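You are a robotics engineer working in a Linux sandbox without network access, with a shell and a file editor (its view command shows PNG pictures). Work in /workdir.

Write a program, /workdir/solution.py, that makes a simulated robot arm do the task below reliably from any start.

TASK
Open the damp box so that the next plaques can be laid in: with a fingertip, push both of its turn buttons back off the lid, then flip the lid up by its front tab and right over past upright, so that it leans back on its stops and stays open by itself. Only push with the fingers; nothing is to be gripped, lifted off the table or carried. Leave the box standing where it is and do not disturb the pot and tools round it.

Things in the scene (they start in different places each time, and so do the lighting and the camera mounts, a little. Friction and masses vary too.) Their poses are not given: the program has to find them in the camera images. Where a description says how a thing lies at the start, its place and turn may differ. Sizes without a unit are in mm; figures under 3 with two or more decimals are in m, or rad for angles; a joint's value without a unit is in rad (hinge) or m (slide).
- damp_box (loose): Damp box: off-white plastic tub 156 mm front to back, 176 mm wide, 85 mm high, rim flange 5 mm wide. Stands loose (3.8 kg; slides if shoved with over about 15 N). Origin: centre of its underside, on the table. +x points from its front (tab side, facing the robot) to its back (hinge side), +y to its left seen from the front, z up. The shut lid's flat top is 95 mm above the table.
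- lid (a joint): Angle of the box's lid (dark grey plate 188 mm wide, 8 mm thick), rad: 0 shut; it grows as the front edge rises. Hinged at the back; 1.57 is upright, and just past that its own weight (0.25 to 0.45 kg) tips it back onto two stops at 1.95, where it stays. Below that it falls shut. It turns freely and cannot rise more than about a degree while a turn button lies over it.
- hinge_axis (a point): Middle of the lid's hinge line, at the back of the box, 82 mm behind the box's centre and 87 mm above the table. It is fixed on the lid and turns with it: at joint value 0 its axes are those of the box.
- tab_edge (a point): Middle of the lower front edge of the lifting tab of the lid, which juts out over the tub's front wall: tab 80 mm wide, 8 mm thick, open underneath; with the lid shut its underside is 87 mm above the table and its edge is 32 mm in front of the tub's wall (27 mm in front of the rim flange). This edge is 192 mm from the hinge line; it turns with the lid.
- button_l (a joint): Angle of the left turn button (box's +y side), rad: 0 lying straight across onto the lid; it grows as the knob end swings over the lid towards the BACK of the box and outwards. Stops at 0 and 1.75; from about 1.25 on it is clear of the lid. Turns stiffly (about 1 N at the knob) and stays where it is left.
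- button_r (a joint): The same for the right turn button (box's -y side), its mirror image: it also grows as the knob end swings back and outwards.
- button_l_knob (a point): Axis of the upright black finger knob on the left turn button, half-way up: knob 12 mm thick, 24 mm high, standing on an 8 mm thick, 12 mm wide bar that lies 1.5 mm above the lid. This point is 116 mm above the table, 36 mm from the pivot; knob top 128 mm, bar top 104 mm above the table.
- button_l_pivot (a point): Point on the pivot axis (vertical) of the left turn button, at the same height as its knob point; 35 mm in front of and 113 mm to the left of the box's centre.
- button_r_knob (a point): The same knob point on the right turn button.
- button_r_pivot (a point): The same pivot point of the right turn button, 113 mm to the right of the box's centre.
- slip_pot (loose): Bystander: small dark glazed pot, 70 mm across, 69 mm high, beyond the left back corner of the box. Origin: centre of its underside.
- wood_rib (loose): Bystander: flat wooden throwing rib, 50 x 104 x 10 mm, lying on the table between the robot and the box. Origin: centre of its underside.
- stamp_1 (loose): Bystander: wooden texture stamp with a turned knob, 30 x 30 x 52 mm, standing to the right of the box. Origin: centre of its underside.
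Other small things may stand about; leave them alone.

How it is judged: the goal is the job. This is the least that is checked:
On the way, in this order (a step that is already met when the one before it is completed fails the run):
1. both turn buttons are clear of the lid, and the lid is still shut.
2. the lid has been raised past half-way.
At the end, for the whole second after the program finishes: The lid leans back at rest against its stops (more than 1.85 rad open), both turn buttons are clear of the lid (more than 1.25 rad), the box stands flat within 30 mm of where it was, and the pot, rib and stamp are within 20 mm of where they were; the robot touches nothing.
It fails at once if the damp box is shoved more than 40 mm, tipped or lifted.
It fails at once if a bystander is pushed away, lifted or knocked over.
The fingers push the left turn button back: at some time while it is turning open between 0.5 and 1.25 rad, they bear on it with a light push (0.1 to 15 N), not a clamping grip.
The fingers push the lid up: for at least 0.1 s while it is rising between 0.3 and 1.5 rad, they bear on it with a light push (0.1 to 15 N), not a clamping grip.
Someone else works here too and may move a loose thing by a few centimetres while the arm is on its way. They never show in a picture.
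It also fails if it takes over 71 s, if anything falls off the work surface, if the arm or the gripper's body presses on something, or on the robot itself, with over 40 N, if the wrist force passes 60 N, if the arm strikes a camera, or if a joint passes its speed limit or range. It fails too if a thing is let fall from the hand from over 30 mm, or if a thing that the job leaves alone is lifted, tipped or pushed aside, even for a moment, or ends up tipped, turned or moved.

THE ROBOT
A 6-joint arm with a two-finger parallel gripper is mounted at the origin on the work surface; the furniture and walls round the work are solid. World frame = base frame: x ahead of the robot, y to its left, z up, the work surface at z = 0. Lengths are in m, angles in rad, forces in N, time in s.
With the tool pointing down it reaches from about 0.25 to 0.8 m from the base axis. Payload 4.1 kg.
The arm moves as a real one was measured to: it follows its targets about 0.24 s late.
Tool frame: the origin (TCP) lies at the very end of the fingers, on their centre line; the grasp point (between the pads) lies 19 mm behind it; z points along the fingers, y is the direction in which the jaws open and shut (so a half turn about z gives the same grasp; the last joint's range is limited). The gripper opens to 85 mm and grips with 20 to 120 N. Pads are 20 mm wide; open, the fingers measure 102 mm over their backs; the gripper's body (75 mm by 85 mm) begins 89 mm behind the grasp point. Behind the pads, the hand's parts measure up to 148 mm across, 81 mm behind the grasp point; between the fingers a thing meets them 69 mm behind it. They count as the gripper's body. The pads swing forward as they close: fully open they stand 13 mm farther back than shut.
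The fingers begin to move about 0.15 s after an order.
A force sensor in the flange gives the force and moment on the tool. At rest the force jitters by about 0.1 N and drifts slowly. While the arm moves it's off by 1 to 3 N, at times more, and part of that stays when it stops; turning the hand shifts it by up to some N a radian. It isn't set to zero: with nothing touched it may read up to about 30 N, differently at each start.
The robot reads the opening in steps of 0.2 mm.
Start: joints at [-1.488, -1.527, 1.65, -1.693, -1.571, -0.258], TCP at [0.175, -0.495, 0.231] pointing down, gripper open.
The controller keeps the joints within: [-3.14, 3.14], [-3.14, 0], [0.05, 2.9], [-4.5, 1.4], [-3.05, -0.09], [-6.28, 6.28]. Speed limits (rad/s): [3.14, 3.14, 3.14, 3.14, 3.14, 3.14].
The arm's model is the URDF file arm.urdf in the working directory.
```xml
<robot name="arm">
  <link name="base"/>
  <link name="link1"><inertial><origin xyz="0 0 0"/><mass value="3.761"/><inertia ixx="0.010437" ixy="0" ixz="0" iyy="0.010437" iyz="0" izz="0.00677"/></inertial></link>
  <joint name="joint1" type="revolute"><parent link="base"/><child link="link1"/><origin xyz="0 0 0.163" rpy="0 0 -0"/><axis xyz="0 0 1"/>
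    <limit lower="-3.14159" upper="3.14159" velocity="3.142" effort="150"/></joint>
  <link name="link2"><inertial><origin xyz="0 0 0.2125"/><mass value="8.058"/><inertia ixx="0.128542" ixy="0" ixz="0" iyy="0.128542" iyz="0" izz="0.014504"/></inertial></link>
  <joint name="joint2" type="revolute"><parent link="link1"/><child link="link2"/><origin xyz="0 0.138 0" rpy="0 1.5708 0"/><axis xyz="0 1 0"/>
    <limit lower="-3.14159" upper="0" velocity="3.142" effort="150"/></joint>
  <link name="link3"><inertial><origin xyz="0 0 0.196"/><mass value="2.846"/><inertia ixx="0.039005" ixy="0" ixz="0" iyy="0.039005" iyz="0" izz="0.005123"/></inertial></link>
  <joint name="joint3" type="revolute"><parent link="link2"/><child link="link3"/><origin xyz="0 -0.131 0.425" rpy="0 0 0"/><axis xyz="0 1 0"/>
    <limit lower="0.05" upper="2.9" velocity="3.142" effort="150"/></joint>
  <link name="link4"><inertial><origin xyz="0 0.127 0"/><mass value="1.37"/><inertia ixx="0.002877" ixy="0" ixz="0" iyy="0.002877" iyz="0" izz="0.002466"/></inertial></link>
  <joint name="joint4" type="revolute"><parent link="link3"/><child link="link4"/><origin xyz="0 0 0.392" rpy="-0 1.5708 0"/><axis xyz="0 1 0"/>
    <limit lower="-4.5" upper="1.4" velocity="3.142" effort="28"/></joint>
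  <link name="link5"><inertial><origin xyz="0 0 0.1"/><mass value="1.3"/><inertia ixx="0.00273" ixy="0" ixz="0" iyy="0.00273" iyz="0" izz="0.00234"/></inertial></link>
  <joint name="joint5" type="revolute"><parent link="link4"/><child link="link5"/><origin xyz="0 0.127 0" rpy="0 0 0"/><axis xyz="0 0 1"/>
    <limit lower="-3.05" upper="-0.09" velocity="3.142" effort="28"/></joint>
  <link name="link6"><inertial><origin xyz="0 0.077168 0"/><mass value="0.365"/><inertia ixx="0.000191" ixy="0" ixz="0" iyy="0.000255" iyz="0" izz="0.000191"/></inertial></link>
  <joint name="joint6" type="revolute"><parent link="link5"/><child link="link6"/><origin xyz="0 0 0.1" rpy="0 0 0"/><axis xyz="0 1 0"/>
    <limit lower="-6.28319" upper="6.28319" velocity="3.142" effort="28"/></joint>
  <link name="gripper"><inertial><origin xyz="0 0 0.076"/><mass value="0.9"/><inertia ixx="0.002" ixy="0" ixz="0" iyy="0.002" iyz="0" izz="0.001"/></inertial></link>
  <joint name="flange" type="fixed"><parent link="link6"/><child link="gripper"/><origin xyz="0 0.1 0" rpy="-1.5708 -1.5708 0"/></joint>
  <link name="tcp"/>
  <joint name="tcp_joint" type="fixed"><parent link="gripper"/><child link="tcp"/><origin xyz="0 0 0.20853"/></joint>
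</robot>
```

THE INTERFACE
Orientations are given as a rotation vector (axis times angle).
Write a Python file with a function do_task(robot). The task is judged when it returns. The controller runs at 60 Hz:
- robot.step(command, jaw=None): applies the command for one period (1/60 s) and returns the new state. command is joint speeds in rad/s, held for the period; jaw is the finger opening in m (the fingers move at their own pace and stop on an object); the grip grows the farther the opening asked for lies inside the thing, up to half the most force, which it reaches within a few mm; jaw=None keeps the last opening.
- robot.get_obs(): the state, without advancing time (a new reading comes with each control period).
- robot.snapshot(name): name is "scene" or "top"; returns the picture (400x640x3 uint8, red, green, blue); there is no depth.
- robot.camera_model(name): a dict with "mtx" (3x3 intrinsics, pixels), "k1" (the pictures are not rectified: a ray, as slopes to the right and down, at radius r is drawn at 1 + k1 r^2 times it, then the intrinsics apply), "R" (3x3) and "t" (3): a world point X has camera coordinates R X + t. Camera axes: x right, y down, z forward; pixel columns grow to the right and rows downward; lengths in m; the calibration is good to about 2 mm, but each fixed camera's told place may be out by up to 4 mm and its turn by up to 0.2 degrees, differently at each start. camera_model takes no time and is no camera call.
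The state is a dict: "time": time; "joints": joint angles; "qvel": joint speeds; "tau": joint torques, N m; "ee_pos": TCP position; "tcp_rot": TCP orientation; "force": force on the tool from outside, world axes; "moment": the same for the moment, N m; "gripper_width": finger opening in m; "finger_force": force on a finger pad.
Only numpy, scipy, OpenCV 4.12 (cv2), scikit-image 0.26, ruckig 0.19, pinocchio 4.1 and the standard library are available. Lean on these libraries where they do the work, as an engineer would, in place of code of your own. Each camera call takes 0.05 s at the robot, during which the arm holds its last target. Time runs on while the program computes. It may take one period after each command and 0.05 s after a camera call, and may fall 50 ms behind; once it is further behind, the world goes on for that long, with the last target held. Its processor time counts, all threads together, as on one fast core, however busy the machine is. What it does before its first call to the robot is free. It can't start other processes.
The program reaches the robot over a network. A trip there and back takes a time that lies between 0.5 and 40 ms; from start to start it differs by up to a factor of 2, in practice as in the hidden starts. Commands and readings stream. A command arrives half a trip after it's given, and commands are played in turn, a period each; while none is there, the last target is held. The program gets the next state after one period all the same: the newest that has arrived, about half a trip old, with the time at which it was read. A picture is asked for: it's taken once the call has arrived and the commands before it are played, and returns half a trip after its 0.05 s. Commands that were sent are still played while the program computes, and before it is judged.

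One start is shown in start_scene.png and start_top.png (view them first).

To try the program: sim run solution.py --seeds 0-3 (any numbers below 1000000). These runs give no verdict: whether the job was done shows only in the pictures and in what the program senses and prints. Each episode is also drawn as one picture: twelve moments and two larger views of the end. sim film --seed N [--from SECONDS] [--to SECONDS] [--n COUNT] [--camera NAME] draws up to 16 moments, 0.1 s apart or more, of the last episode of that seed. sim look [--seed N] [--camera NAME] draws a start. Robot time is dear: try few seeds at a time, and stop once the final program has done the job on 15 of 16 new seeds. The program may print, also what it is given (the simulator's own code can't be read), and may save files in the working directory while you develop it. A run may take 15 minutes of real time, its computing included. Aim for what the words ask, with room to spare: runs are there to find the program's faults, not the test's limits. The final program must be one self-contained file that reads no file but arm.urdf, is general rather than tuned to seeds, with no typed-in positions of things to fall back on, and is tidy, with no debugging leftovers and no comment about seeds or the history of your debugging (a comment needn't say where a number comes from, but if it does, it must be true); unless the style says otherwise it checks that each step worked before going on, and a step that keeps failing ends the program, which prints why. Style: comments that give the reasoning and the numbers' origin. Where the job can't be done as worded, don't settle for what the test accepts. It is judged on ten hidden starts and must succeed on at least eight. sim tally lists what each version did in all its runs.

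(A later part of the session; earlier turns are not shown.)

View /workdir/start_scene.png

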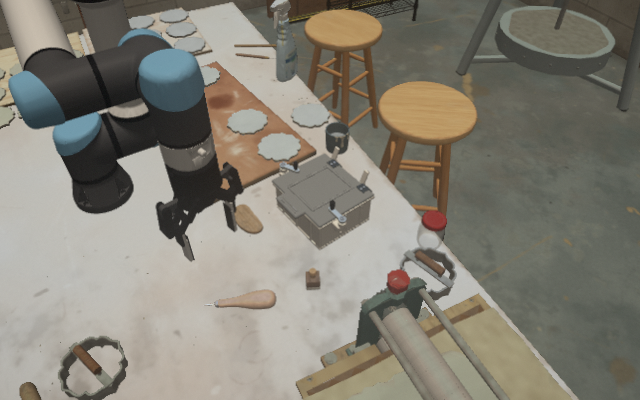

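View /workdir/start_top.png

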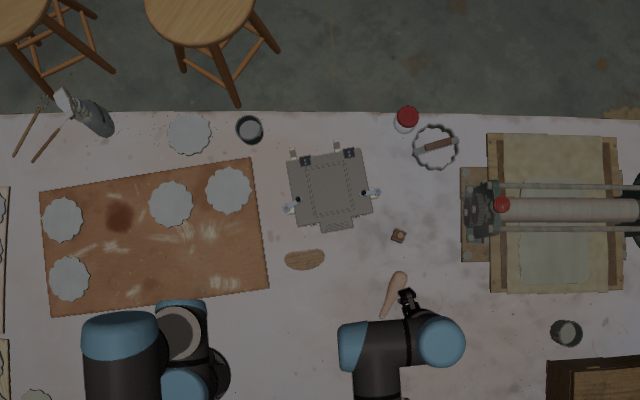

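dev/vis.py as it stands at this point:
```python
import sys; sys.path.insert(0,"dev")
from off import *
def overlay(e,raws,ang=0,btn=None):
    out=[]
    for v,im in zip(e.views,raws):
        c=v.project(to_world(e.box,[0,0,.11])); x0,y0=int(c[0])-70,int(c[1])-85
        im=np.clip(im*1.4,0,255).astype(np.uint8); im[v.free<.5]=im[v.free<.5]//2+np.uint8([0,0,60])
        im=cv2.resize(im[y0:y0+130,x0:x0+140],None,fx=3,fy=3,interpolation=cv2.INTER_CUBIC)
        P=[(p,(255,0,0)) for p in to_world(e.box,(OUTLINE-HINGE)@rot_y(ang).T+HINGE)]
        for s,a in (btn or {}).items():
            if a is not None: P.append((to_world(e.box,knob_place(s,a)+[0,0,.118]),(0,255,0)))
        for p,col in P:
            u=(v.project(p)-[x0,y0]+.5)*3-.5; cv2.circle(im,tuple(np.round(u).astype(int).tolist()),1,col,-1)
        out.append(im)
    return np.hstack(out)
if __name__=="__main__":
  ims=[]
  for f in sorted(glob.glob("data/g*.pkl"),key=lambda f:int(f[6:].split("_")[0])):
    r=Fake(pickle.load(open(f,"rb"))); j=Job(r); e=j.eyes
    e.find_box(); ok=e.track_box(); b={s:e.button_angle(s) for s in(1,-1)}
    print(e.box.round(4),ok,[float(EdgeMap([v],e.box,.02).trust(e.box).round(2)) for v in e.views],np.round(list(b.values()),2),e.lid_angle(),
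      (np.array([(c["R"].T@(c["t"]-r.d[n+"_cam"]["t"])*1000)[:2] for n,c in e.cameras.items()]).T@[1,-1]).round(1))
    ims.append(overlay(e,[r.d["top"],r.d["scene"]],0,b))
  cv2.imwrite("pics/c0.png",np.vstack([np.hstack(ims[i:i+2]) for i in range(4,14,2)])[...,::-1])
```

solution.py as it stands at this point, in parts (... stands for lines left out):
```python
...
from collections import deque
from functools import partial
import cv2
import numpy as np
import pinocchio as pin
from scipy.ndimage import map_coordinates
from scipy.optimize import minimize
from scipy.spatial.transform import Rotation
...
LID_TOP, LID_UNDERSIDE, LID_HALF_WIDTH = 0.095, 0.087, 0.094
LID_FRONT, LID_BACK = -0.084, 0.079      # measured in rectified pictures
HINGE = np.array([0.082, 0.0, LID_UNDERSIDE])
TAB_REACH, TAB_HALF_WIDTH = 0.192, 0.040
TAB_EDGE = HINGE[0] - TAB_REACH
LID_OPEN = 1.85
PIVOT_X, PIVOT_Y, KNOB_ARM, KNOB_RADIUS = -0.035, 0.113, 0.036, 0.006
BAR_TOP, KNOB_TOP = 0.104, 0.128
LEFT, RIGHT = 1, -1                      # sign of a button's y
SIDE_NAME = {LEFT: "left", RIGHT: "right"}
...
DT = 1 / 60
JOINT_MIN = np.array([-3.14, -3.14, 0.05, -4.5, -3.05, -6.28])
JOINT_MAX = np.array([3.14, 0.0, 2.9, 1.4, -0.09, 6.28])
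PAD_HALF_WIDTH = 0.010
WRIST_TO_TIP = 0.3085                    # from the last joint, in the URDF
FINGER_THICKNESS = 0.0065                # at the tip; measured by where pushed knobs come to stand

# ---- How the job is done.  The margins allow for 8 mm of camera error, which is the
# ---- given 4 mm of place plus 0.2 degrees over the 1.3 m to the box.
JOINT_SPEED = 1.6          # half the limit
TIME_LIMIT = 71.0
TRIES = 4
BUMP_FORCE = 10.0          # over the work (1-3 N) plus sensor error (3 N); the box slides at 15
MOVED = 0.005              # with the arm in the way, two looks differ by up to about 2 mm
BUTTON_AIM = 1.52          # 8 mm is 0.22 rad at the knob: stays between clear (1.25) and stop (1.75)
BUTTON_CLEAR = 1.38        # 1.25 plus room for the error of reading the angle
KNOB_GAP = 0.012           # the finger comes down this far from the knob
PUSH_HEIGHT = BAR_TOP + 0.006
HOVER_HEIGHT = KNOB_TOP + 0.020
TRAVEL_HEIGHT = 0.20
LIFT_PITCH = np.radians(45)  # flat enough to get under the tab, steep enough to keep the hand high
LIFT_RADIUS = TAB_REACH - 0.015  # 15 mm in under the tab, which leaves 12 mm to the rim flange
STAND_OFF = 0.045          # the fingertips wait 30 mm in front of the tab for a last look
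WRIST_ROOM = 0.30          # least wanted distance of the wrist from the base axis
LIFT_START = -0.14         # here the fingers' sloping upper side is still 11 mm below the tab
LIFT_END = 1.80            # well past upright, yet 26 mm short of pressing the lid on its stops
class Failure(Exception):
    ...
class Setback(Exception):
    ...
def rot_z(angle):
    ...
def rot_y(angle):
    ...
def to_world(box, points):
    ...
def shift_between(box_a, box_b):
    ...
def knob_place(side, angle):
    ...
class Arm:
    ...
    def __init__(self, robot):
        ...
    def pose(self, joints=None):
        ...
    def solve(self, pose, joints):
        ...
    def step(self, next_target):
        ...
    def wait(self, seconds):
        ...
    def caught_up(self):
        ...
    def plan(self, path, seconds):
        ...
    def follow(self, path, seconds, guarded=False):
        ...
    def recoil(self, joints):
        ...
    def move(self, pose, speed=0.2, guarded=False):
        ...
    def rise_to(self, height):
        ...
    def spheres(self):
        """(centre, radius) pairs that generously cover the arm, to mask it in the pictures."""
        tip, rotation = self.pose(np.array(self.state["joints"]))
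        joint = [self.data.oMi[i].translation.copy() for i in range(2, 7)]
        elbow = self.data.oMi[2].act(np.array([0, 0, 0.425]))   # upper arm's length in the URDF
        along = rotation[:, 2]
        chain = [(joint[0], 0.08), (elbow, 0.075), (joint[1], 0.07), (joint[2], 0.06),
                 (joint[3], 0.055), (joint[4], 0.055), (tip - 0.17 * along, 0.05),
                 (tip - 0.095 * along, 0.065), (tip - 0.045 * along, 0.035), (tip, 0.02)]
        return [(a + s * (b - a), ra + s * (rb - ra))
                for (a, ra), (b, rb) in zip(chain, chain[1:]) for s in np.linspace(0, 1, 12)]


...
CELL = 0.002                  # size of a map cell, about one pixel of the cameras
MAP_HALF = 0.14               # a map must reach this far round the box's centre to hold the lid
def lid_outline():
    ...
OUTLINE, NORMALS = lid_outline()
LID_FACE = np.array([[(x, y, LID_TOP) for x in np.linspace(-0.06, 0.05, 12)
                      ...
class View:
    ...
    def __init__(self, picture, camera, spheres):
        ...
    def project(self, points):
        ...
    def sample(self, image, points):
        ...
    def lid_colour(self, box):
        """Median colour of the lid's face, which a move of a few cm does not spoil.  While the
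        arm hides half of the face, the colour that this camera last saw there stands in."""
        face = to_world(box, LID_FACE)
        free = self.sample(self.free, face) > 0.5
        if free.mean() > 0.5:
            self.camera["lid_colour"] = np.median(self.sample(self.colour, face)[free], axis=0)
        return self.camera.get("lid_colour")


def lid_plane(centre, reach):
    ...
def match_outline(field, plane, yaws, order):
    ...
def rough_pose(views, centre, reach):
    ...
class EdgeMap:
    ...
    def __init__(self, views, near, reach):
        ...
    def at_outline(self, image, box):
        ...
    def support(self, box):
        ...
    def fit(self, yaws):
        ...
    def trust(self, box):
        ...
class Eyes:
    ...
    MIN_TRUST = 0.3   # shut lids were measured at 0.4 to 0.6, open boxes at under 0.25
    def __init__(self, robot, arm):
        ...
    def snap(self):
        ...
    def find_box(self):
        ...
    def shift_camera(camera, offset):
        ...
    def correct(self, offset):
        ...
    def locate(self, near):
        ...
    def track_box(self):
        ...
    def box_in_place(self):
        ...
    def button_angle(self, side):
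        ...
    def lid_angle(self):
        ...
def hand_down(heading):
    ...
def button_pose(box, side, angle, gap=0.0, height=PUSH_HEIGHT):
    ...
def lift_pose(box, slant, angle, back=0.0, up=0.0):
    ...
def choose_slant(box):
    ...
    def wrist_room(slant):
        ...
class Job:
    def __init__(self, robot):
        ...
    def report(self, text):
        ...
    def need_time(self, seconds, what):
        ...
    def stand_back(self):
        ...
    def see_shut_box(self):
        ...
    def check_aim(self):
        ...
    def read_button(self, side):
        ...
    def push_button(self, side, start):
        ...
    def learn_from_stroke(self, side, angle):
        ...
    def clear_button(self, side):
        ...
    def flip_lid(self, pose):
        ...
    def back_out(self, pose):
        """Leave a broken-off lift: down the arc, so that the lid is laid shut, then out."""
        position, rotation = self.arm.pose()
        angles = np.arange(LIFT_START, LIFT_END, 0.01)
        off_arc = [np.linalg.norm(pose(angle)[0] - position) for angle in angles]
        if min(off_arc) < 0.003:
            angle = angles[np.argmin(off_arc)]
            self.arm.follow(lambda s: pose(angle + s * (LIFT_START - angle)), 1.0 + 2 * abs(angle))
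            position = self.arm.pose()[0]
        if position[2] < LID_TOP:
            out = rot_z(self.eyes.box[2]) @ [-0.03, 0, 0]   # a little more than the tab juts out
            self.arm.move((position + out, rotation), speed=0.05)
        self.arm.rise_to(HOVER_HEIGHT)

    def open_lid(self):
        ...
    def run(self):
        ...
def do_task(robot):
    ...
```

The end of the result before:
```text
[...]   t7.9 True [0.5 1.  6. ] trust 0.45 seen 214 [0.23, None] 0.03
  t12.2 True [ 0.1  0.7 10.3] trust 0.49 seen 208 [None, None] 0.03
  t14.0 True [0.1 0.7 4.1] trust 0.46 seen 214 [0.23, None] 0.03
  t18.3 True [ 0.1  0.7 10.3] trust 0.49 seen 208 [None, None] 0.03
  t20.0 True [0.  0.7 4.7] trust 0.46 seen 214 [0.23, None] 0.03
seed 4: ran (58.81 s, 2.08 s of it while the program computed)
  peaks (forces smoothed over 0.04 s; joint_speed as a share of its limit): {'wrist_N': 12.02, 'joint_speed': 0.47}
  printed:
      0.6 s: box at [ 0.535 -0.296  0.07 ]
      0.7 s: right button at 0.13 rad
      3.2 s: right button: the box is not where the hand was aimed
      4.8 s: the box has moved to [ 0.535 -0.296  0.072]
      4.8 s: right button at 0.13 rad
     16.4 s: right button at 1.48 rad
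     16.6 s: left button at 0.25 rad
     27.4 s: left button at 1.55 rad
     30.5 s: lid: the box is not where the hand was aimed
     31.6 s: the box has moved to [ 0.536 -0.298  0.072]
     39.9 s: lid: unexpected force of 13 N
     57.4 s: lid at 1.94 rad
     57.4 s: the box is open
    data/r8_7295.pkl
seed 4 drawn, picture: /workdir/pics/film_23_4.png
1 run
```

```bash
cd /workdir; python - <<'E'
import pickle,glob,numpy as np
L=pickle.load(open(glob.glob("data/r8_*")[0],"rb"))
F=np.array([s["force"] for s in L["st"]]);T=np.array([s["time"] for s in L["st"]]);P=np.array([s["ee_pos"] for s in L["st"]])
D=np.linalg.norm(F[5:]-F[:-5],axis=1)
for i in np.argsort(-D)[:8]: print(T[i+5],D[i].round(1),P[i+5].round(3))
for i in np.where((T>39.3)&(T<40.6))[0][::3]: print(T[i].round(2),F[i].round(1),P[i].round(4))
E
sim film --seed 4 --from 38.5 --to 46 --n 12
```

```text
41.9917 12.7 [ 0.435 -0.306  0.065]
41.975 12.3 [ 0.434 -0.306  0.066]
41.9417 11.9 [ 0.434 -0.306  0.067]
41.9583 11.6 [ 0.434 -0.306  0.067]
41.925 8.3 [ 0.434 -0.306  0.068]
39.5583 4.1 [ 0.492 -0.302  0.21 ]
39.6583 3.9 [ 0.484 -0.303  0.202]
39.5417 3.7 [ 0.492 -0.302  0.21 ]
39.31 [-9.9 -0.8 -5.2] [ 0.4754 -0.3029  0.1929]
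39.36 [-10.8  -1.2  -3.9] [ 0.4791 -0.3026  0.1972]
39.41 [-10.6  -1.9  -3.3] [ 0.483  -0.3024  0.2014]
39.46 [-11.1  -1.4  -4.1] [ 0.4871 -0.3021  0.2056]
39.51 [-8.3 -1.2 -2.9] [ 0.4908 -0.3019  0.2093]
39.56 [-8.  -1.6 -1.2] [ 0.4916 -0.302   0.2099]
39.61 [-8.8 -0.7 -3.1] [ 0.4886 -0.3023  0.2064]
39.66 [-10.5  -2.   -3.8] [ 0.4843 -0.3026  0.2015]
39.71 [-9.2 -1.6 -4.3] [ 0.4805 -0.3028  0.1973]
39.76 [-10.1  -1.5  -5. ] [ 0.4775 -0.303   0.1941]
39.81 [-10.   -1.7  -5.1] [ 0.4753 -0.3031  0.1918]
39.86 [-9.4 -1.4 -4.2] [ 0.4738 -0.3032  0.1902]
39.91 [-9.6 -1.9 -4.3] [ 0.4727 -0.3032  0.1891]
39.96 [-9.6 -2.1 -4.2] [ 0.472  -0.3033  0.1883]
40.01 [-9.5 -2.  -3.8] [ 0.4715 -0.3033  0.1878]
40.06 [-9.8 -1.8 -4.2] [ 0.471  -0.3032  0.1875]
40.11 [-9.6 -2.  -4.2] [ 0.4706 -0.3032  0.1873]
40.16 [-9.1 -1.9 -4.1] [ 0.4703 -0.3031  0.1871]
40.21 [-9.1 -1.9 -4.3] [ 0.47   -0.3031  0.1869]
40.26 [-8.9 -1.7 -4.2] [ 0.4697 -0.3031  0.1866]
40.31 [-9.  -2.2 -3.9] [ 0.4693 -0.3031  0.1863]
40.36 [-9.1 -2.2 -3.9] [ 0.4689 -0.3031  0.1857]
40.41 [-9.5 -1.9 -4.2] [ 0.4684 -0.3031  0.185 ]
40.46 [-9.4 -2.6 -4.4] [ 0.4676 -0.3032  0.1841]
40.51 [-9.3 -2.5 -4.1] [ 0.4668 -0.3033  0.1829]
40.56 [-8.7 -2.4 -4.1] [ 0.4657 -0.3033  0.1813]
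picture: /workdir/pics/part_0_4.png
```

```bash
cd /workdir; python - <<'E'
import pickle,glob,numpy as np
L=pickle.load(open(glob.glob("data/r8_*")[0],"rb"))
F=np.array([s["force"] for s in L["st"]]);T=np.array([s["time"] for s in L["st"]]);P=np.array([s["ee_pos"] for s in L["st"]])
for i in np.where((T>41.5)&(T<42.3))[0][::1]: print(T[i].round(2),F[i].round(1),P[i].round(4))
E
sim film --seed 4 --from 41.2 --to 42.3 --n 12
```

View /workdir/pics/part_0_4.png

```text
41.51 [-12.6  -1.9  -3.4] [ 0.4358 -0.3059  0.1031]
41.52 [-13.6  -2.4  -3.6] [ 0.4356 -0.3059  0.1014]
41.54 [-13.4  -1.9  -3.1] [ 0.4353 -0.3059  0.0997]
41.56 [-14.   -2.1  -3.3] [ 0.4352 -0.306   0.098 ]
41.58 [-14.1  -2.5  -3.4] [ 0.435  -0.306   0.0964]
41.59 [-13.8  -2.1  -3.9] [ 0.4348 -0.306   0.0947]
41.61 [-13.8  -2.1  -4.3] [ 0.4347 -0.306   0.0931]
41.62 [-14.8  -2.1  -3.9] [ 0.4345 -0.306   0.0915]
41.64 [-16.   -1.9  -3.4] [ 0.4344 -0.306   0.09  ]
41.66 [-15.8  -2.1  -3.6] [ 0.4343 -0.306   0.0884]
41.68 [-15.3  -2.1  -3.8] [ 0.4342 -0.306   0.0869]
41.69 [-15.8  -2.   -4.1] [ 0.4341 -0.306   0.0855]
41.71 [-16.6  -2.4  -4.6] [ 0.434 -0.306  0.084]
41.72 [-17.1  -1.7  -4. ] [ 0.434  -0.306   0.0826]
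41.74 [-17.6  -1.4  -3.5] [ 0.4339 -0.306   0.0812]
41.76 [-18.   -2.   -3.7] [ 0.4338 -0.306   0.0798]
41.78 [-18.8  -2.8  -3.7] [ 0.4338 -0.306   0.0785]
41.79 [-19.   -2.4  -4.6] [ 0.4337 -0.306   0.0772]
41.81 [-19.5  -1.7  -4.3] [ 0.4337 -0.306   0.0759]
41.82 [-19.8  -2.5  -4.1] [ 0.4337 -0.306   0.0747]
41.84 [-20.2  -2.2  -4. ] [ 0.4337 -0.306   0.0735]
41.86 [-21.4  -2.8  -3.8] [ 0.4337 -0.306   0.0723]
41.88 [-21.4  -2.6  -3.9] [ 0.4337 -0.306   0.0712]
41.89 [-21.5  -2.9  -3.6] [ 0.4337 -0.306   0.0701]
41.91 [-22.2  -3.1  -3.6] [ 0.4337 -0.306   0.0691]
41.92 [-11.9  -2.4  -3.4] [ 0.4338 -0.3059  0.0682]
41.94 [-9.6 -1.8 -2.9] [ 0.4341 -0.3059  0.0675]
41.96 [-9.9 -1.7 -2.6] [ 0.4343 -0.3058  0.0667]
41.98 [-9.3 -1.2 -2.4] [ 0.4344 -0.3058  0.066 ]
41.99 [-9.7 -1.4 -2.4] [ 0.4345 -0.3057  0.0652]
42.01 [-9.7 -1.4 -2.6] [ 0.4346 -0.3057  0.0645]
42.02 [-10.   -1.8  -2.9] [ 0.4347 -0.3057  0.0637]
42.04 [-9.6 -2.1 -3. ] [ 0.4347 -0.3057  0.0631]
42.06 [-9.7 -1.6 -3.1] [ 0.4348 -0.3057  0.0624]
42.08 [-9.8 -1.5 -3.3] [ 0.4348 -0.3057  0.0617]
42.09 [-9.5 -1.8 -3.1] [ 0.4349 -0.3056  0.0612]
42.11 [-9.3 -1.7 -3.1] [ 0.435  -0.3056  0.0606]
42.12 [-9.3 -2.  -2.7] [ 0.435  -0.3056  0.0601]
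42.14 [-9.2 -1.7 -2.9] [ 0.435  -0.3056  0.0596]
42.16 [-9.3 -2.1 -3.1] [ 0.4351 -0.3056  0.0592]
42.18 [-9.1 -2.  -2.9] [ 0.4351 -0.3056  0.0588]
42.19 [-9.1 -2.3 -2.9] [ 0.4352 -0.3056  0.0584]
42.21 [-9.  -2.3 -2.7] [ 0.4352 -0.3055  0.058 ]
42.22 [-9.  -1.8 -3. ] [ 0.4352 -0.3056  0.0577]
42.24 [-8.7 -2.1 -2.7] [ 0.4352 -0.3055  0.0575]
42.26 [-8.9 -1.8 -2.6] [ 0.4353 -0.3056  0.0573]
42.28 [-8.9 -2.1 -2.4] [ 0.4353 -0.3055  0.057 ]
42.29 [-9.1 -1.8 -2.9] [ 0.4353 -0.3055  0.0568]
picture: /workdir/pics/part_1_4.png
```

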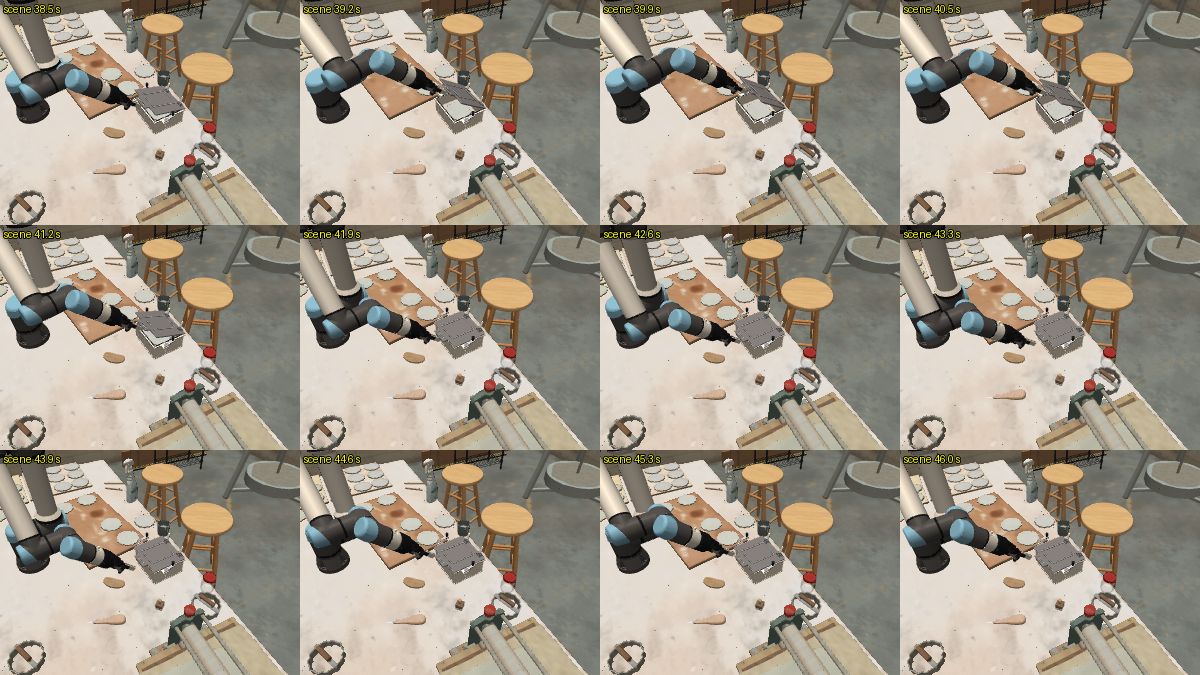

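```bash
cd /workdir; python - <<'E'
s=open("solution.py").read()
def rep(a,b):
    global s
    assert s.count(a)==1,a
    s=s.replace(a,b)
rep('''            self.arm.follow(lambda s: pose(angle + s * (LIFT_START - angle)), 1.0 + 2 * abs(angle))
''','''            # Going down, the tab's edge would have to slide up the sloping pad, where friction
            # wedges it; so the finger eases out on the way.
            self.arm.follow(lambda s: pose(angle + s * (LIFT_START - angle), back=0.012 * s**2),
                            1.5 + 2 * abs(angle))
''')
rep("arm hides half of the face, the colour","arm hides the face, the colour")
rep("free.mean() > 0.5","free.sum() >= 10")
rep("two looks differ by up to about 2 mm","two looks differ by up to about 3 mm")
rep('''(tip - 0.095 * along, 0.065), (tip - 0.045 * along, 0.035), (tip, 0.02)]''','''(tip - 0.095 * along, 0.065), (tip - 0.045 * along, 0.035), (tip, 0.02)]''')
open("solution.py","w").write(s)
E
cat solution.py; awk 'length>104' solution.py; python dev/vis.py | cut -c1-80; cat solution.py dev/fault.py dev/tail.py > dev/faulty.py; sim run dev/faulty.py --seeds 6
```

```text
"""Open the damp box: push both turn buttons off the lid, then flip the lid onto its stops.

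The fingers stay shut throughout and are used as one flat-sided pusher.  The box is found
by its lid's outline in both cameras, and is looked at again just before every contact,
since someone may have moved it.  Every step is checked in the pictures afterwards.

Units are m, rad, s and N.  "Given" marks figures from the task description.
"""
from collections import deque
from functools import partial

import cv2
import numpy as np
import pinocchio as pin
from scipy.ndimage import map_coordinates
from scipy.optimize import minimize
from scipy.spatial.transform import Rotation

cv2.setNumThreads(1)

# ---- The box, in its own frame (x to the back, y to the left); given unless noted ----
LID_TOP, LID_UNDERSIDE, LID_HALF_WIDTH = 0.095, 0.087, 0.094
LID_FRONT, LID_BACK = -0.084, 0.079      # measured in rectified pictures
HINGE = np.array([0.082, 0.0, LID_UNDERSIDE])
TAB_REACH, TAB_HALF_WIDTH = 0.192, 0.040
TAB_EDGE = HINGE[0] - TAB_REACH
LID_OPEN = 1.85
PIVOT_X, PIVOT_Y, KNOB_ARM, KNOB_RADIUS = -0.035, 0.113, 0.036, 0.006
BAR_TOP, KNOB_TOP = 0.104, 0.128
LEFT, RIGHT = 1, -1                      # sign of a button's y
SIDE_NAME = {LEFT: "left", RIGHT: "right"}

# ---- The robot; given unless noted ----
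DT = 1 / 60
JOINT_MIN = np.array([-3.14, -3.14, 0.05, -4.5, -3.05, -6.28])
JOINT_MAX = np.array([3.14, 0.0, 2.9, 1.4, -0.09, 6.28])
PAD_HALF_WIDTH = 0.010
WRIST_TO_TIP = 0.3085                    # from the last joint, in the URDF
FINGER_THICKNESS = 0.0065                # at the tip; measured by where pushed knobs come to stand

# ---- How the job is done.  The margins allow for 8 mm of camera error, which is the
# ---- given 4 mm of place plus 0.2 degrees over the 1.3 m to the box.
JOINT_SPEED = 1.6          # half the limit
TIME_LIMIT = 71.0
TRIES = 4
BUMP_FORCE = 10.0          # over the work (1-3 N) plus sensor error (3 N); the box slides at 15
MOVED = 0.005              # with the arm in the way, two looks differ by up to about 3 mm
BUTTON_AIM = 1.52          # 8 mm is 0.22 rad at the knob: stays between clear (1.25) and stop (1.75)
BUTTON_CLEAR = 1.38        # 1.25 plus room for the error of reading the angle
KNOB_GAP = 0.012           # the finger comes down this far from the knob
PUSH_HEIGHT = BAR_TOP + 0.006
HOVER_HEIGHT = KNOB_TOP + 0.020
TRAVEL_HEIGHT = 0.20
LIFT_PITCH = np.radians(45)  # flat enough to get under the tab, steep enough to keep the hand high
LIFT_RADIUS = TAB_REACH - 0.015  # 15 mm in under the tab, which leaves 12 mm to the rim flange
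STAND_OFF = 0.045          # the fingertips wait 30 mm in front of the tab for a last look
WRIST_ROOM = 0.30          # least wanted distance of the wrist from the base axis
LIFT_START = -0.14         # here the fingers' sloping upper side is still 11 mm below the tab
LIFT_END = 1.80            # well past upright, yet 26 mm short of pressing the lid on its stops


class Failure(Exception):
    """The job cannot be carried on."""


class Setback(Exception):
    """A try has to be broken off, but another may work."""


def rot_z(angle):
    return Rotation.from_rotvec([0, 0, angle]).as_matrix()


def rot_y(angle):
    return Rotation.from_rotvec([0, angle, 0]).as_matrix()


def to_world(box, points):
    """Points of the box's frame in the world; box is (x, y, yaw)."""
    return np.asarray(points) @ rot_z(box[2]).T + [box[0], box[1], 0.0]


def shift_between(box_a, box_b):
    """The farthest that a point of the lid lies apart in two poses, roughly."""
    return np.hypot(*(box_a[:2] - box_b[:2])) + 0.1 * abs(box_a[2] - box_b[2])


def knob_place(side, angle):
    """Where a knob's axis stands in the box's frame (z = 0)."""
    return np.array([PIVOT_X + KNOB_ARM * np.sin(angle),
                     side * (PIVOT_Y - KNOB_ARM * np.cos(angle)), 0.0])


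# =========================================== Arm ===========================================

class Arm:
    """Moves the tool along Cartesian paths.  A pose is a pair (position, rotation matrix)."""

    def __init__(self, robot):
        self.robot = robot
        self.model = pin.buildModelFromUrdf("arm.urdf")
        self.data = self.model.createData()
        self.tcp = self.model.getFrameId("tcp")
        self.state = robot.get_obs()
        # The arm lags its target, so paths are planned from the target, not from the reading.
        self.target = np.array(self.state["joints"])

    def pose(self, joints=None):
        pin.framesForwardKinematics(self.model, self.data, self.target if joints is None else joints)
        placement = self.data.oMf[self.tcp]
        return placement.translation.copy(), placement.rotation.copy()

    def solve(self, pose, joints):
        """Inverse kinematics by Newton's method from nearby joint angles."""
        for _ in range(20):
            position, rotation = self.pose(joints)
            error = np.r_[pose[0] - position, pin.log3(pose[1] @ rotation.T)]
            if np.abs(error).max() < 1e-5:
                if np.all((joints > JOINT_MIN + 0.03) & (joints < JOINT_MAX - 0.03)):
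                    return joints
                break
            jacobian = pin.computeFrameJacobian(self.model, self.data, joints, self.tcp,
                                                pin.LOCAL_WORLD_ALIGNED)
            joints = joints + np.linalg.solve(jacobian, error)
        raise Failure(f"the hand cannot reach {np.round(pose[0], 3)}")

    def step(self, next_target):
        self.state = self.robot.step((next_target - self.target) / DT, jaw=0.0)
        self.target = next_target

    def wait(self, seconds):
        for _ in range(round(seconds / DT)):
            self.step(self.target)

    def caught_up(self):
        return np.abs(self.state["joints"] - self.target).max() < 1e-3

    def plan(self, path, seconds):
        """Joint targets, a period apart, for path(0..1) with a minimum-jerk time law."""
        while True:
            u = np.linspace(0, 1, int(seconds / DT) + 2)
            plan = [self.target]
            for s in (10 * u**3 - 15 * u**4 + 6 * u**5)[1:]:
                plan.append(self.solve(path(s), plan[-1]))
            excess = np.abs(np.diff(plan, axis=0)).max() / DT / JOINT_SPEED
            if excess <= 1:
                return plan[1:]
            seconds *= 1.05 * excess

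    def follow(self, path, seconds, guarded=False):
        """Run a path and wait for the arm to catch up.  If guarded, back off at a bump."""
        plan = self.plan(path, seconds)
        # The sensor has an offset that wanders, so a bump is a rise within half a second.
        recent = deque([self.state] * 30, maxlen=30)
        for k, joints in enumerate(plan + plan[-1:] * 60):
            if k >= len(plan) and self.caught_up():
                return
            self.step(joints)
            recent.append(self.state)
            force = np.mean([recent[i]["force"] for i in (-3, -2, -1)], axis=0)
            rise = np.linalg.norm(force - recent[0]["force"])
            if guarded and rise > BUMP_FORCE:
                self.recoil(recent[-12]["joints"])
                raise Setback(f"unexpected force of {rise:.0f} N")
        raise Failure("the arm does not arrive at its target")

    def recoil(self, joints):
        """Take the target, which runs ahead of the arm, back to where the arm just was."""
        periods = max(6, int(np.abs(joints - self.target).max() / JOINT_SPEED / DT) + 1)
        for target in np.linspace(self.target, joints, periods + 1)[1:]:
            self.step(target)
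        self.wait(0.4)

    def move(self, pose, speed=0.2, guarded=False):
        """Straight line at the given mean speed, turning at no more than 1 rad/s on average."""
        position, rotation = self.pose()
        line, turn = pose[0] - position, pin.log3(pose[1] @ rotation.T)
        seconds = max(0.5, np.linalg.norm(line) / speed, np.linalg.norm(turn))
        self.follow(lambda s: (position + s * line, pin.exp3(s * turn) @ rotation), seconds, guarded)

    def rise_to(self, height):
        position, rotation = self.pose()
        if position[2] < height - 0.001:
            self.move((np.r_[position[:2], height], rotation), speed=0.1)

    def spheres(self):
        """(centre, radius) pairs that generously cover the arm, to mask it in the pictures."""
        tip, rotation = self.pose(np.array(self.state["joints"]))
        joint = [self.data.oMi[i].translation.copy() for i in range(2, 7)]
        elbow = self.data.oMi[2].act(np.array([0, 0, 0.425]))   # upper arm's length in the URDF
        along = rotation[:, 2]
        chain = [(joint[0], 0.08), (elbow, 0.075), (joint[1], 0.07), (joint[2], 0.06),
                 (joint[3], 0.055), (joint[4], 0.055), (tip - 0.17 * along, 0.05),
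                 (tip - 0.095 * along, 0.065), (tip - 0.045 * along, 0.035), (tip, 0.02)]
        return [(a + s * (b - a), ra + s * (rb - ra))
                for (a, ra), (b, rb) in zip(chain, chain[1:]) for s in np.linspace(0, 1, 12)]


# ========================================== Vision ==========================================

CELL = 0.002                  # size of a map cell, about one pixel of the cameras
MAP_HALF = 0.14               # a map must reach this far round the box's centre to hold the lid


def lid_outline():
    """Points 4 mm apart round the shut lid, and their outward normals, in the box's frame."""
    half = [(LID_BACK, LID_HALF_WIDTH), (LID_FRONT, LID_HALF_WIDTH),
            (LID_FRONT, TAB_HALF_WIDTH), (TAB_EDGE, TAB_HALF_WIDTH)]
    corners = np.array(half + [(x, -y) for x, y in reversed(half)])
    points, normals = [], []
    for a, b in zip(corners, np.roll(corners, -1, axis=0)):
        length = np.linalg.norm(b - a)
        along = (b - a) / length
        for s in np.linspace(0.004, length - 0.004, round(length / 0.004) - 1):
            points.append([*(a + s * along), LID_TOP])
            normals.append([along[1], -along[0], 0.0])
    # The lid's rim looks darker than its face, so in the pictures the face ends 1 mm early.
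    return np.array(points) - 0.001 * np.array(normals), np.array(normals)


OUTLINE, NORMALS = lid_outline()
LID_FACE = np.array([[(x, y, LID_TOP) for x in np.linspace(-0.06, 0.05, 12)
                      for y in np.linspace(-0.06, 0.06, 13)]])


class View:
    """One picture, with its camera and with the arm masked out."""

    def __init__(self, picture, camera, spheres):
        self.camera = camera
        # Logarithms turn the lighting into an offset, which drops out of every contrast.
        self.colour = np.log(picture.astype(np.float32) + 10)
        self.grey = self.colour.mean(axis=2)
        free = np.ones(picture.shape[:2], np.uint8)
        for centre, radius in spheres:
            depth = (camera["R"] @ centre + camera["t"])[2]
            u, v = np.round(self.project(centre)).astype(int)
            cv2.circle(free, (int(u), int(v)), int(camera["mtx"][0, 0] * radius / depth) + 1, 0, -1)
        self.free = free.astype(np.float32)

    def project(self, points):
        camera = self.camera
        local = points @ camera["R"].T + camera["t"]
        slopes = local[..., :2] / local[..., 2:]
        # Far outside the picture the distortion law folds back; the cap keeps such points out.
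        r2 = np.minimum((slopes**2).sum(axis=-1, keepdims=True), 1.0)
        return slopes * (1 + camera["k1"] * r2) * np.diag(camera["mtx"])[:2] + camera["mtx"][:2, 2]

    def sample(self, image, points):
        """The image's values at a 2-D array of world points."""
        return cv2.remap(image, self.project(points).astype(np.float32), None, cv2.INTER_LINEAR)

    def lid_colour(self, box):
        """Median colour of the lid's face, which a move of a few cm does not spoil.  While the
        arm hides the face, the colour that this camera last saw there stands in."""
        face = to_world(box, LID_FACE)
        free = self.sample(self.free, face) > 0.5
        if free.sum() >= 10:
            self.camera["lid_colour"] = np.median(self.sample(self.colour, face)[free], axis=0)
        return self.camera.get("lid_colour")


def lid_plane(centre, reach):
    """A grid of world points at the lid's height, to hold a box up to reach from centre."""
    ticks = np.arange(-reach - MAP_HALF, reach + MAP_HALF, CELL)
    x, y = np.meshgrid(centre[0] + ticks, centre[1] + ticks, indexing="ij")
    return np.dstack([x, y, np.full_like(x, LID_TOP)])


def match_outline(field, plane, yaws, order):
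    """The pose at which the outline's normals agree best with a field of 2-vectors on a grid.
    The field holds (cos, sin) of order times an edge's direction, so order 2 ignores its sign."""
    cell = plane[1, 0, 0] - plane[0, 0, 0]
    half = round(MAP_HALF / cell)
    best_score, best = -np.inf, None
    for yaw in yaws:
        template = np.zeros((2 * half + 1, 2 * half + 1, 2), np.float32)
        cells = np.round((OUTLINE @ rot_z(yaw).T)[:, :2] / cell).astype(int) + half
        phase = order * (np.arctan2(NORMALS[:, 1], NORMALS[:, 0]) + yaw)
        template[cells[:, 0], cells[:, 1]] = np.c_[np.cos(phase), np.sin(phase)]
        _, score, _, (j, i) = cv2.minMaxLoc(cv2.matchTemplate(field, template, cv2.TM_CCORR))
        if score > best_score:
            best_score, best = score, np.r_[plane[i + half, j + half, :2], yaw]
    return best


def rough_pose(views, centre, reach):
    """The box to within a few mm.  Glare can make the lid as bright as the table and leave only
    its thin dark rim, so any edge counts here, whatever its sign and colour."""
    plane = lid_plane(centre, reach)
    field = 0
    for view in views:
        gx, gy = np.gradient(view.sample(view.colour, plane), axis=(0, 1))
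        tensor = np.dstack([part.sum(axis=2) for part in (gx**2 - gy**2, 2 * gx * gy, gx**2 + gy**2)])
        tensor = cv2.pyrDown(tensor)
        # Saturated just above the noise, so that a whole faint outline beats a few harsh edges.
        free = view.sample(view.free, plane[::2, ::2])[..., None]
        field = field + free * tensor[..., :2] / (tensor[..., 2:] + 0.05**2)
    yaws = np.arange(-1.4, 1.41, 0.04)   # the tab's side faces the robot
    return match_outline(field, plane[::2, ::2], yaws, order=2)


class EdgeMap:
    """Edges that lead away from the lid's colour, on the lid's plane round a rough pose."""

    def __init__(self, views, near, reach):
        self.plane = lid_plane(near[:2], reach)
        self.edges = np.zeros((*self.plane.shape[:2], 2), np.float32)
        self.seen = np.zeros(self.plane.shape[:2], np.float32)
        for view in views:
            colour = view.lid_colour(near)
            if colour is None:
                continue
            # Levels off past a 15 % difference, so edges between two other things vanish.
            distance2 = ((view.sample(view.colour, self.plane) - colour)**2).sum(axis=2)
            unlike = cv2.GaussianBlur(distance2 / (distance2 + 0.15**2), None, 1.0)
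            gradient = np.dstack(np.gradient(unlike))
< truncated lines 318-350 >
... lids were measured at 0.4 to 0.6, open boxes at under 0.25

    def __init__(self, robot, arm):
        self.robot, self.arm = robot, arm
        self.cameras = {name: {key: np.array(value) for key, value in robot.camera_model(name).items()}
                        for name in ("top", "scene")}
        self.views, self.box = [], None

    def snap(self):
        spheres = self.arm.spheres()
        self.views = [View(self.robot.snapshot(name), camera, spheres)
                      for name, camera in self.cameras.items()]

    def find_box(self):
        """Search all of the bench in the top camera's view that the arm can reach."""
        self.snap()
        top = self.cameras["top"]
        rough = rough_pose(self.views, (-top["R"].T @ top["t"])[:2], 0.45)
        maps = [EdgeMap([view], rough, 0.02) for view in self.views]
        poses = [edges.fit(rough[2] + np.arange(-3, 4) * 0.02) for edges in maps]
        trust = np.mean([edges.trust(pose) for edges, pose in zip(maps, poses)])
        if trust < self.MIN_TRUST or shift_between(*poses) > 0.025:
            raise Failure("no shut box is to be seen in both cameras")
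        # The cameras' errors are independent, so their mean is better than either.  The top one
        # counts more as the slanting one also turns an error of height into one of place.
        self.box = np.average(poses, axis=0, weights=[0.6, 0.4])
        self.box[2] = poses[0][2]
        # From now on both cameras are made to agree, so either can fill in for the other.
        for camera, pose in zip(self.cameras.values(), poses):
            self.shift_camera(camera, self.box[:2] - pose[:2])

    @staticmethod
    def shift_camera(camera, offset):
        camera["t"] = camera["t"] - camera["R"] @ np.r_[offset, 0.0]

    def correct(self, offset):
        """Things really are this far (x, y) from where the cameras place them."""
        for camera in self.cameras.values():
            self.shift_camera(camera, offset)
        self.box = self.box + np.r_[offset, 0.0]

    def locate(self, near):
        """The box within 80 mm and 0.4 rad of a pose, or None if no shut lid is seen there."""
        edges = EdgeMap(self.views, near, 0.08)
        box = edges.fit(near[2] + np.arange(-10, 11) * 0.04)
        return box if edges.trust(box) >= self.MIN_TRUST else None

    def track_box(self):
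        """Look again, with the arm out of the way.  False if no shut lid is to be found."""
        self.snap()
        box = self.locate(self.box)
        if box is None:
            box = self.locate(rough_pose(self.views, self.box[:2], 0.15))
        if box is not None:
            self.box = box
        return box is not None

    def box_in_place(self):
        """Is the shut lid where it was?  The hand may hide half of it, so the pose is kept."""
        self.snap()
        box = self.locate(self.box)
        return box is not None and shift_between(box, self.box) < MOVED

    def button_angle(self, side):
        """The angle at which the knob's place is darkest; None if no black knob is in view."""
        angles = np.arange(-0.1, 1.86, 0.01)
        body = [(0.003 * np.cos(a), 0.003 * np.sin(a), z)
                for a in np.arange(6) * np.pi / 3 for z in (0.112, 0.118, 0.124)]
        knobs = to_world(self.box, np.array([knob_place(side, a) + body for a in angles]))
        lid = to_world(self.box, LID_FACE)
        darkness = [np.median(view.sample(view.grey, lid)) - view.sample(view.grey, knobs).mean(axis=1)
                    for view in self.views if view.sample(view.free, knobs).min() > 0.5]
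        if not darkness or np.mean(darkness, axis=0).max() < 0.3:
            return None
        return angles[np.mean(darkness, axis=0).argmax()]

    def lid_angle(self):
        """The angle at which the lid's outline lies best on colour edges, of either sign."""
        angles = np.arange(0, 2.15, 0.01)
        turns = np.array([rot_y(a).T for a in angles])
        # Of an open lid, both cameras see the underside.
        underside = OUTLINE - [0, 0, LID_TOP - LID_UNDERSIDE]
        points = to_world(self.box, (underside - HINGE) @ turns + HINGE)
        normals = NORMALS @ turns @ rot_z(self.box[2]).T
        score = np.zeros(len(angles))
        for view in self.views:
            inner, outer = (view.sample(view.colour, points + d * normals) for d in (-0.003, 0.003))
            contrast = np.linalg.norm(outer - inner, axis=2)
            score += (contrast / (contrast + 0.2) * view.sample(view.free, points)).mean(axis=1)
        return angles[score.argmax()]


# ========================================== The job ==========================================

def hand_down(heading):
    """Fingers straight down, the back of one of them facing the heading."""
    return rot_z(heading) @ np.array([[0.0, -1, 0], [-1, 0, 0], [0, 0, -1]])


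def button_pose(box, side, angle, gap=0.0, height=PUSH_HEIGHT):
    """The back of a finger square behind the knob.  The hand turns with the button, so the
    push is always along the knob's way and nothing has to slide."""
    way = np.array([np.cos(angle), side * np.sin(angle), 0.0])
    tip = knob_place(side, angle) - (KNOB_RADIUS + FINGER_THICKNESS + gap) * way + [0, 0, height]
    return to_world(box, tip), hand_down(box[2] + side * angle)


def lift_pose(box, slant, angle, back=0.0, up=0.0):
    """The fingertips' upper edge on the underside of a lid open by this angle.  The jaws lie
    side by side, which keeps the wide knuckles away from both lid and table.  The slant swings
    the hand sideways in the plane of the fingers' upper side, so it meets the tab just the same."""
    rotation = rot_y(LIFT_PITCH) @ rot_z(slant) @ rot_y(-np.pi / 2) @ hand_down(np.pi / 2)
    edge = HINGE + rot_y(angle) @ [-LIFT_RADIUS, 0, 0]
    # With a slant, one corner of the fingertips leads.
    lead = FINGER_THICKNESS * abs(np.sin(slant)) * rot_y(LIFT_PITCH)[:, 0]
    tip = edge - PAD_HALF_WIDTH * rotation[:, 0] - lead + [-back, 0, up]
    return to_world(box, tip), rot_z(box[2]) @ rotation


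def choose_slant(box):
    """The least slant that keeps the wrist out from the base, where the arm would fold up."""
    def wrist_room(slant):
        tip, rotation = lift_pose(box, slant, LIFT_START, back=STAND_OFF)
        return min(np.hypot(*(tip - WRIST_TO_TIP * rotation[:, 2])[:2]), WRIST_ROOM)
    return max(sorted(np.linspace(-0.8, 0.8, 17), key=abs), key=wrist_room)


class Job:
    def __init__(self, robot):
        self.robot = robot
        self.arm = Arm(robot)
        self.eyes = Eyes(robot, self.arm)
        self.alarm_at = None    # the box's pose at this step's last alarm

    def report(self, text):
        print(f"{self.robot.get_obs()['time']:5.1f} s: {text}")

    def need_time(self, seconds, what):
        if self.robot.get_obs()["time"] + seconds > TIME_LIMIT:
            raise Failure(f"no time is left to {what}")

    def stand_back(self):
        """Go up, and in front of the box, where the arm hides it from neither camera."""
        box = self.eyes.box
        self.arm.rise_to(HOVER_HEIGHT)
        self.arm.move((to_world(box, [-0.22, 0, TRAVEL_HEIGHT]), hand_down(box[2])))

    def see_shut_box(self):
        before = self.eyes.box
        if not any(self.eyes.track_box() for _ in range(TRIES)):
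            raise Failure("the box is no longer seen with its lid shut")
        if shift_between(before, self.eyes.box) > MOVED:
            self.report(f"the box has moved to {np.round(self.eyes.box, 3)}")

    def check_aim(self):
        """A last look from close by.  If it raised an alarm and a clear look then found the box
        in the same place, the hand hides too much here, and the force guard has to do."""
        if self.alarm_at is not None and shift_between(self.alarm_at, self.eyes.box) < MOVED:
            return
        if not self.eyes.box_in_place():
            self.alarm_at = self.eyes.box
            raise Setback("the box is not where the hand was aimed")

    def read_button(self, side):
        for _ in range(TRIES):
            self.see_shut_box()
            angle = self.eyes.button_angle(side)
            if angle is not None:
                self.report(f"{SIDE_NAME[side]} button at {angle:.2f} rad")
                return angle
            self.stand_back()
        raise Failure(f"the {SIDE_NAME[side]} button's knob cannot be seen")

    def push_button(self, side, start):
        """One stroke, from the angle start to BUTTON_AIM."""
        arm = self.arm
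        pose = partial(button_pose, self.eyes.box, side)
        arm.move(pose(start, KNOB_GAP, HOVER_HEIGHT))
        self.check_aim()
        arm.move(pose(start, KNOB_GAP), speed=0.03, guarded=True)
        self.check_aim()
        arm.move(pose(start), speed=0.02, guarded=True)
        sweep = BUTTON_AIM - start
        arm.follow(lambda s: pose(start + s * sweep), 1.0 + sweep, guarded=True)
        # Let go before rising, so as not to drag the knob upwards.
        arm.move(pose(BUTTON_AIM, gap=0.006), guarded=True)

    def learn_from_stroke(self, side, angle):
        """The knob stops where the finger stopped, and the arm is far truer than the cameras.
        So what a stroke falls short by is camera error along the knob's last direction."""
        short = KNOB_ARM * np.sin(BUTTON_AIM - angle)
        if abs(short) < 0.010:      # more than that is a miss, not camera error
            heading = self.eyes.box[2] + side * BUTTON_AIM
            self.eyes.correct(short * np.array([np.cos(heading), np.sin(heading)]))

    def clear_button(self, side):
        name = SIDE_NAME[side]
        angle = self.read_button(side)
        for _ in range(TRIES):
            if angle >= BUTTON_CLEAR:
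                return
            self.need_time(12, f"push the {name} button")
            try:
                self.push_button(side, angle)
                whole_stroke = True
            except Setback as setback:
                self.report(f"{name} button: {setback}")
                whole_stroke = False
            self.stand_back()
            angle = self.read_button(side)
            if whole_stroke:
                self.learn_from_stroke(side, angle)
        if angle < BUTTON_CLEAR:
            raise Failure(f"the {name} button stays at {angle:.2f} rad")

    def flip_lid(self, pose):
        """In under the tab, round the hinge until the lid tips over, and away to the front."""
        arm = self.arm
        arm.move(pose(LIFT_START, back=STAND_OFF, up=0.08))
        self.check_aim()
        arm.move(pose(LIFT_START, back=STAND_OFF), speed=0.07, guarded=True)
        self.check_aim()
        arm.move(pose(LIFT_START), speed=0.03, guarded=True)
        arm.follow(lambda s: pose(LIFT_START + s * (LIFT_END - LIFT_START)), 5.5, guarded=True)
        arm.move(pose(LIFT_END, back=0.24))

    def back_out(self, pose):
        """Leave a broken-off lift: down the arc, so that the lid is laid shut, then out."""
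        position, rotation = self.arm.pose()
        angles = np.arange(LIFT_START, LIFT_END, 0.01)
        off_arc = [np.linalg.norm(pose(angle)[0] - position) for angle in angles]
        if min(off_arc) < 0.003:
            angle = angles[np.argmin(off_arc)]
            # Going down, the tab's edge would have to slide up the sloping pad, where friction
            # wedges it; so the finger eases out on the way.
            self.arm.follow(lambda s: pose(angle + s * (LIFT_START - angle), back=0.012 * s**2),
                            1.5 + 2 * abs(angle))
            position = self.arm.pose()[0]
        if position[2] < LID_TOP:
            out = rot_z(self.eyes.box[2]) @ [-0.03, 0, 0]   # a little more than the tab juts out
            self.arm.move((position + out, rotation), speed=0.05)
        self.arm.rise_to(HOVER_HEIGHT)

    def open_lid(self):
        for _ in range(TRIES):
            self.need_time(16, "lift the lid")
            pose = partial(lift_pose, self.eyes.box, choose_slant(self.eyes.box))
            try:
                self.flip_lid(pose)
            except Setback as setback:
                self.report(f"lid: {setback}")
                self.back_out(pose)
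            else:
                # By now the lid has had over 2 s to come to rest.  Clutter behind the box could
                # pass for an open lid, so the shut one must also have gone from the pictures.
                angle = 0.0 if self.eyes.box_in_place() else self.eyes.lid_angle()
                self.report(f"lid at {angle:.2f} rad")
                if angle > LID_OPEN:
                    return
            self.see_shut_box()
        raise Failure("the lid does not stay open")

    def run(self):
        self.eyes.find_box()
        self.report(f"box at {np.round(self.eyes.box, 3)}")
        # The arm starts on the right, so that button comes first.
        for side in (RIGHT, LEFT):
            self.clear_button(side)
            self.alarm_at = None
        self.open_lid()


def do_task(robot):
    job = Job(robot)
    try:
        job.run()
        job.report("the box is open")
    except Failure as failure:
        job.report(f"giving up: {failure}")
[ 0.5318 -0.335  -0.2718] True [0.56, 0.57] [0.27 0.29] 0.06 [ 6.2 -3.1]
[ 0.5652 -0.2476  0.1879] True [0.58, 0.42] [0.09 0.13] 0.06 [-5.   7.3]
[ 0.4554 -0.4203  0.0299] True [0.45, 0.52] [0.05 0.17] 0.03 [ 2.1 -1.4]
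[ 0.5509 -0.346   0.0421] True [0.57, 0.5] [0.35 0.37] 0.04 [ 3.3 -2.5]
[ 0.4554 -0.3144 -0.0306] True [0.38, 0.53] [0.06 0.19] 0.03 [ 0.  -1.8]
[ 0.5228 -0.2728  0.1311] True [0.49, 0.47] [0.11 0.35] 0.03 [-0.8  0.3]
[ 0.5343 -0.3513 -0.1907] True [0.5, 0.56] [0.41 0.24] 0.03 [-1.5 -6.1]
[ 0.535  -0.2958  0.0733] True [0.5, 0.46] [0.25 0.13] 0.03 [1.1 4.5]
[ 0.4729 -0.3101 -0.2883] True [0.37, 0.57] [0.35 0.15] 0.03 [-2.3  3.4]
[ 0.505  -0.289   0.1841] True [0.4, 0.5] [0.24 0.35] 0.05 [ 8.5 -5.7]
[ 0.4562 -0.381  -0.1106] True [0.55, 0.55] [0.21 0.06] 0.06 [-1.7 -0.2]
[ 0.4942 -0.3023 -0.4419] True [0.62, 0.48] [0.06 0.37] 0.03 [-1.  -0.2]
[ 0.4224 -0.347  -0.2157] True [0.53, 0.45] [0.17 0.09] 0.03 [1. 7.]
[ 0.548  -0.2796 -0.5787] True [0.56, 0.54] [0.02 0.37] 0.06 [5.8 2.2]
seed 6: ran (59.37 s, 2.11 s of it while the program computed)
  peaks (forces smoothed over 0.04 s; joint_speed as a share of its limit): {'wrist_N': 2.15, 'joint_speed': 0.47}
  printed:
      0.6 s: box at [ 0.534 -0.351 -0.195]
      0.7 s: right button at 0.25 rad
      3.2 s: right button: the box is not where the hand was aimed
      4.9 s: the box has moved to [ 0.534 -0.351 -0.19 ]
      4.9 s: right button at 0.25 rad
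     16.3 s: right button at 1.47 rad
     16.5 s: left button at 0.40 rad
     27.3 s: left button at 1.59 rad
     30.4 s: lid: the box is not where the hand was aimed
     31.6 s: the box has moved to [ 0.533 -0.355 -0.191]
     40.0 s: lid: unexpected force of 14 N
     58.0 s: lid at 1.95 rad
     58.0 s: the box is open
    data/r9_1882.pkl
seed 6 drawn, picture: /workdir/pics/film_24_6.png
1 run
```

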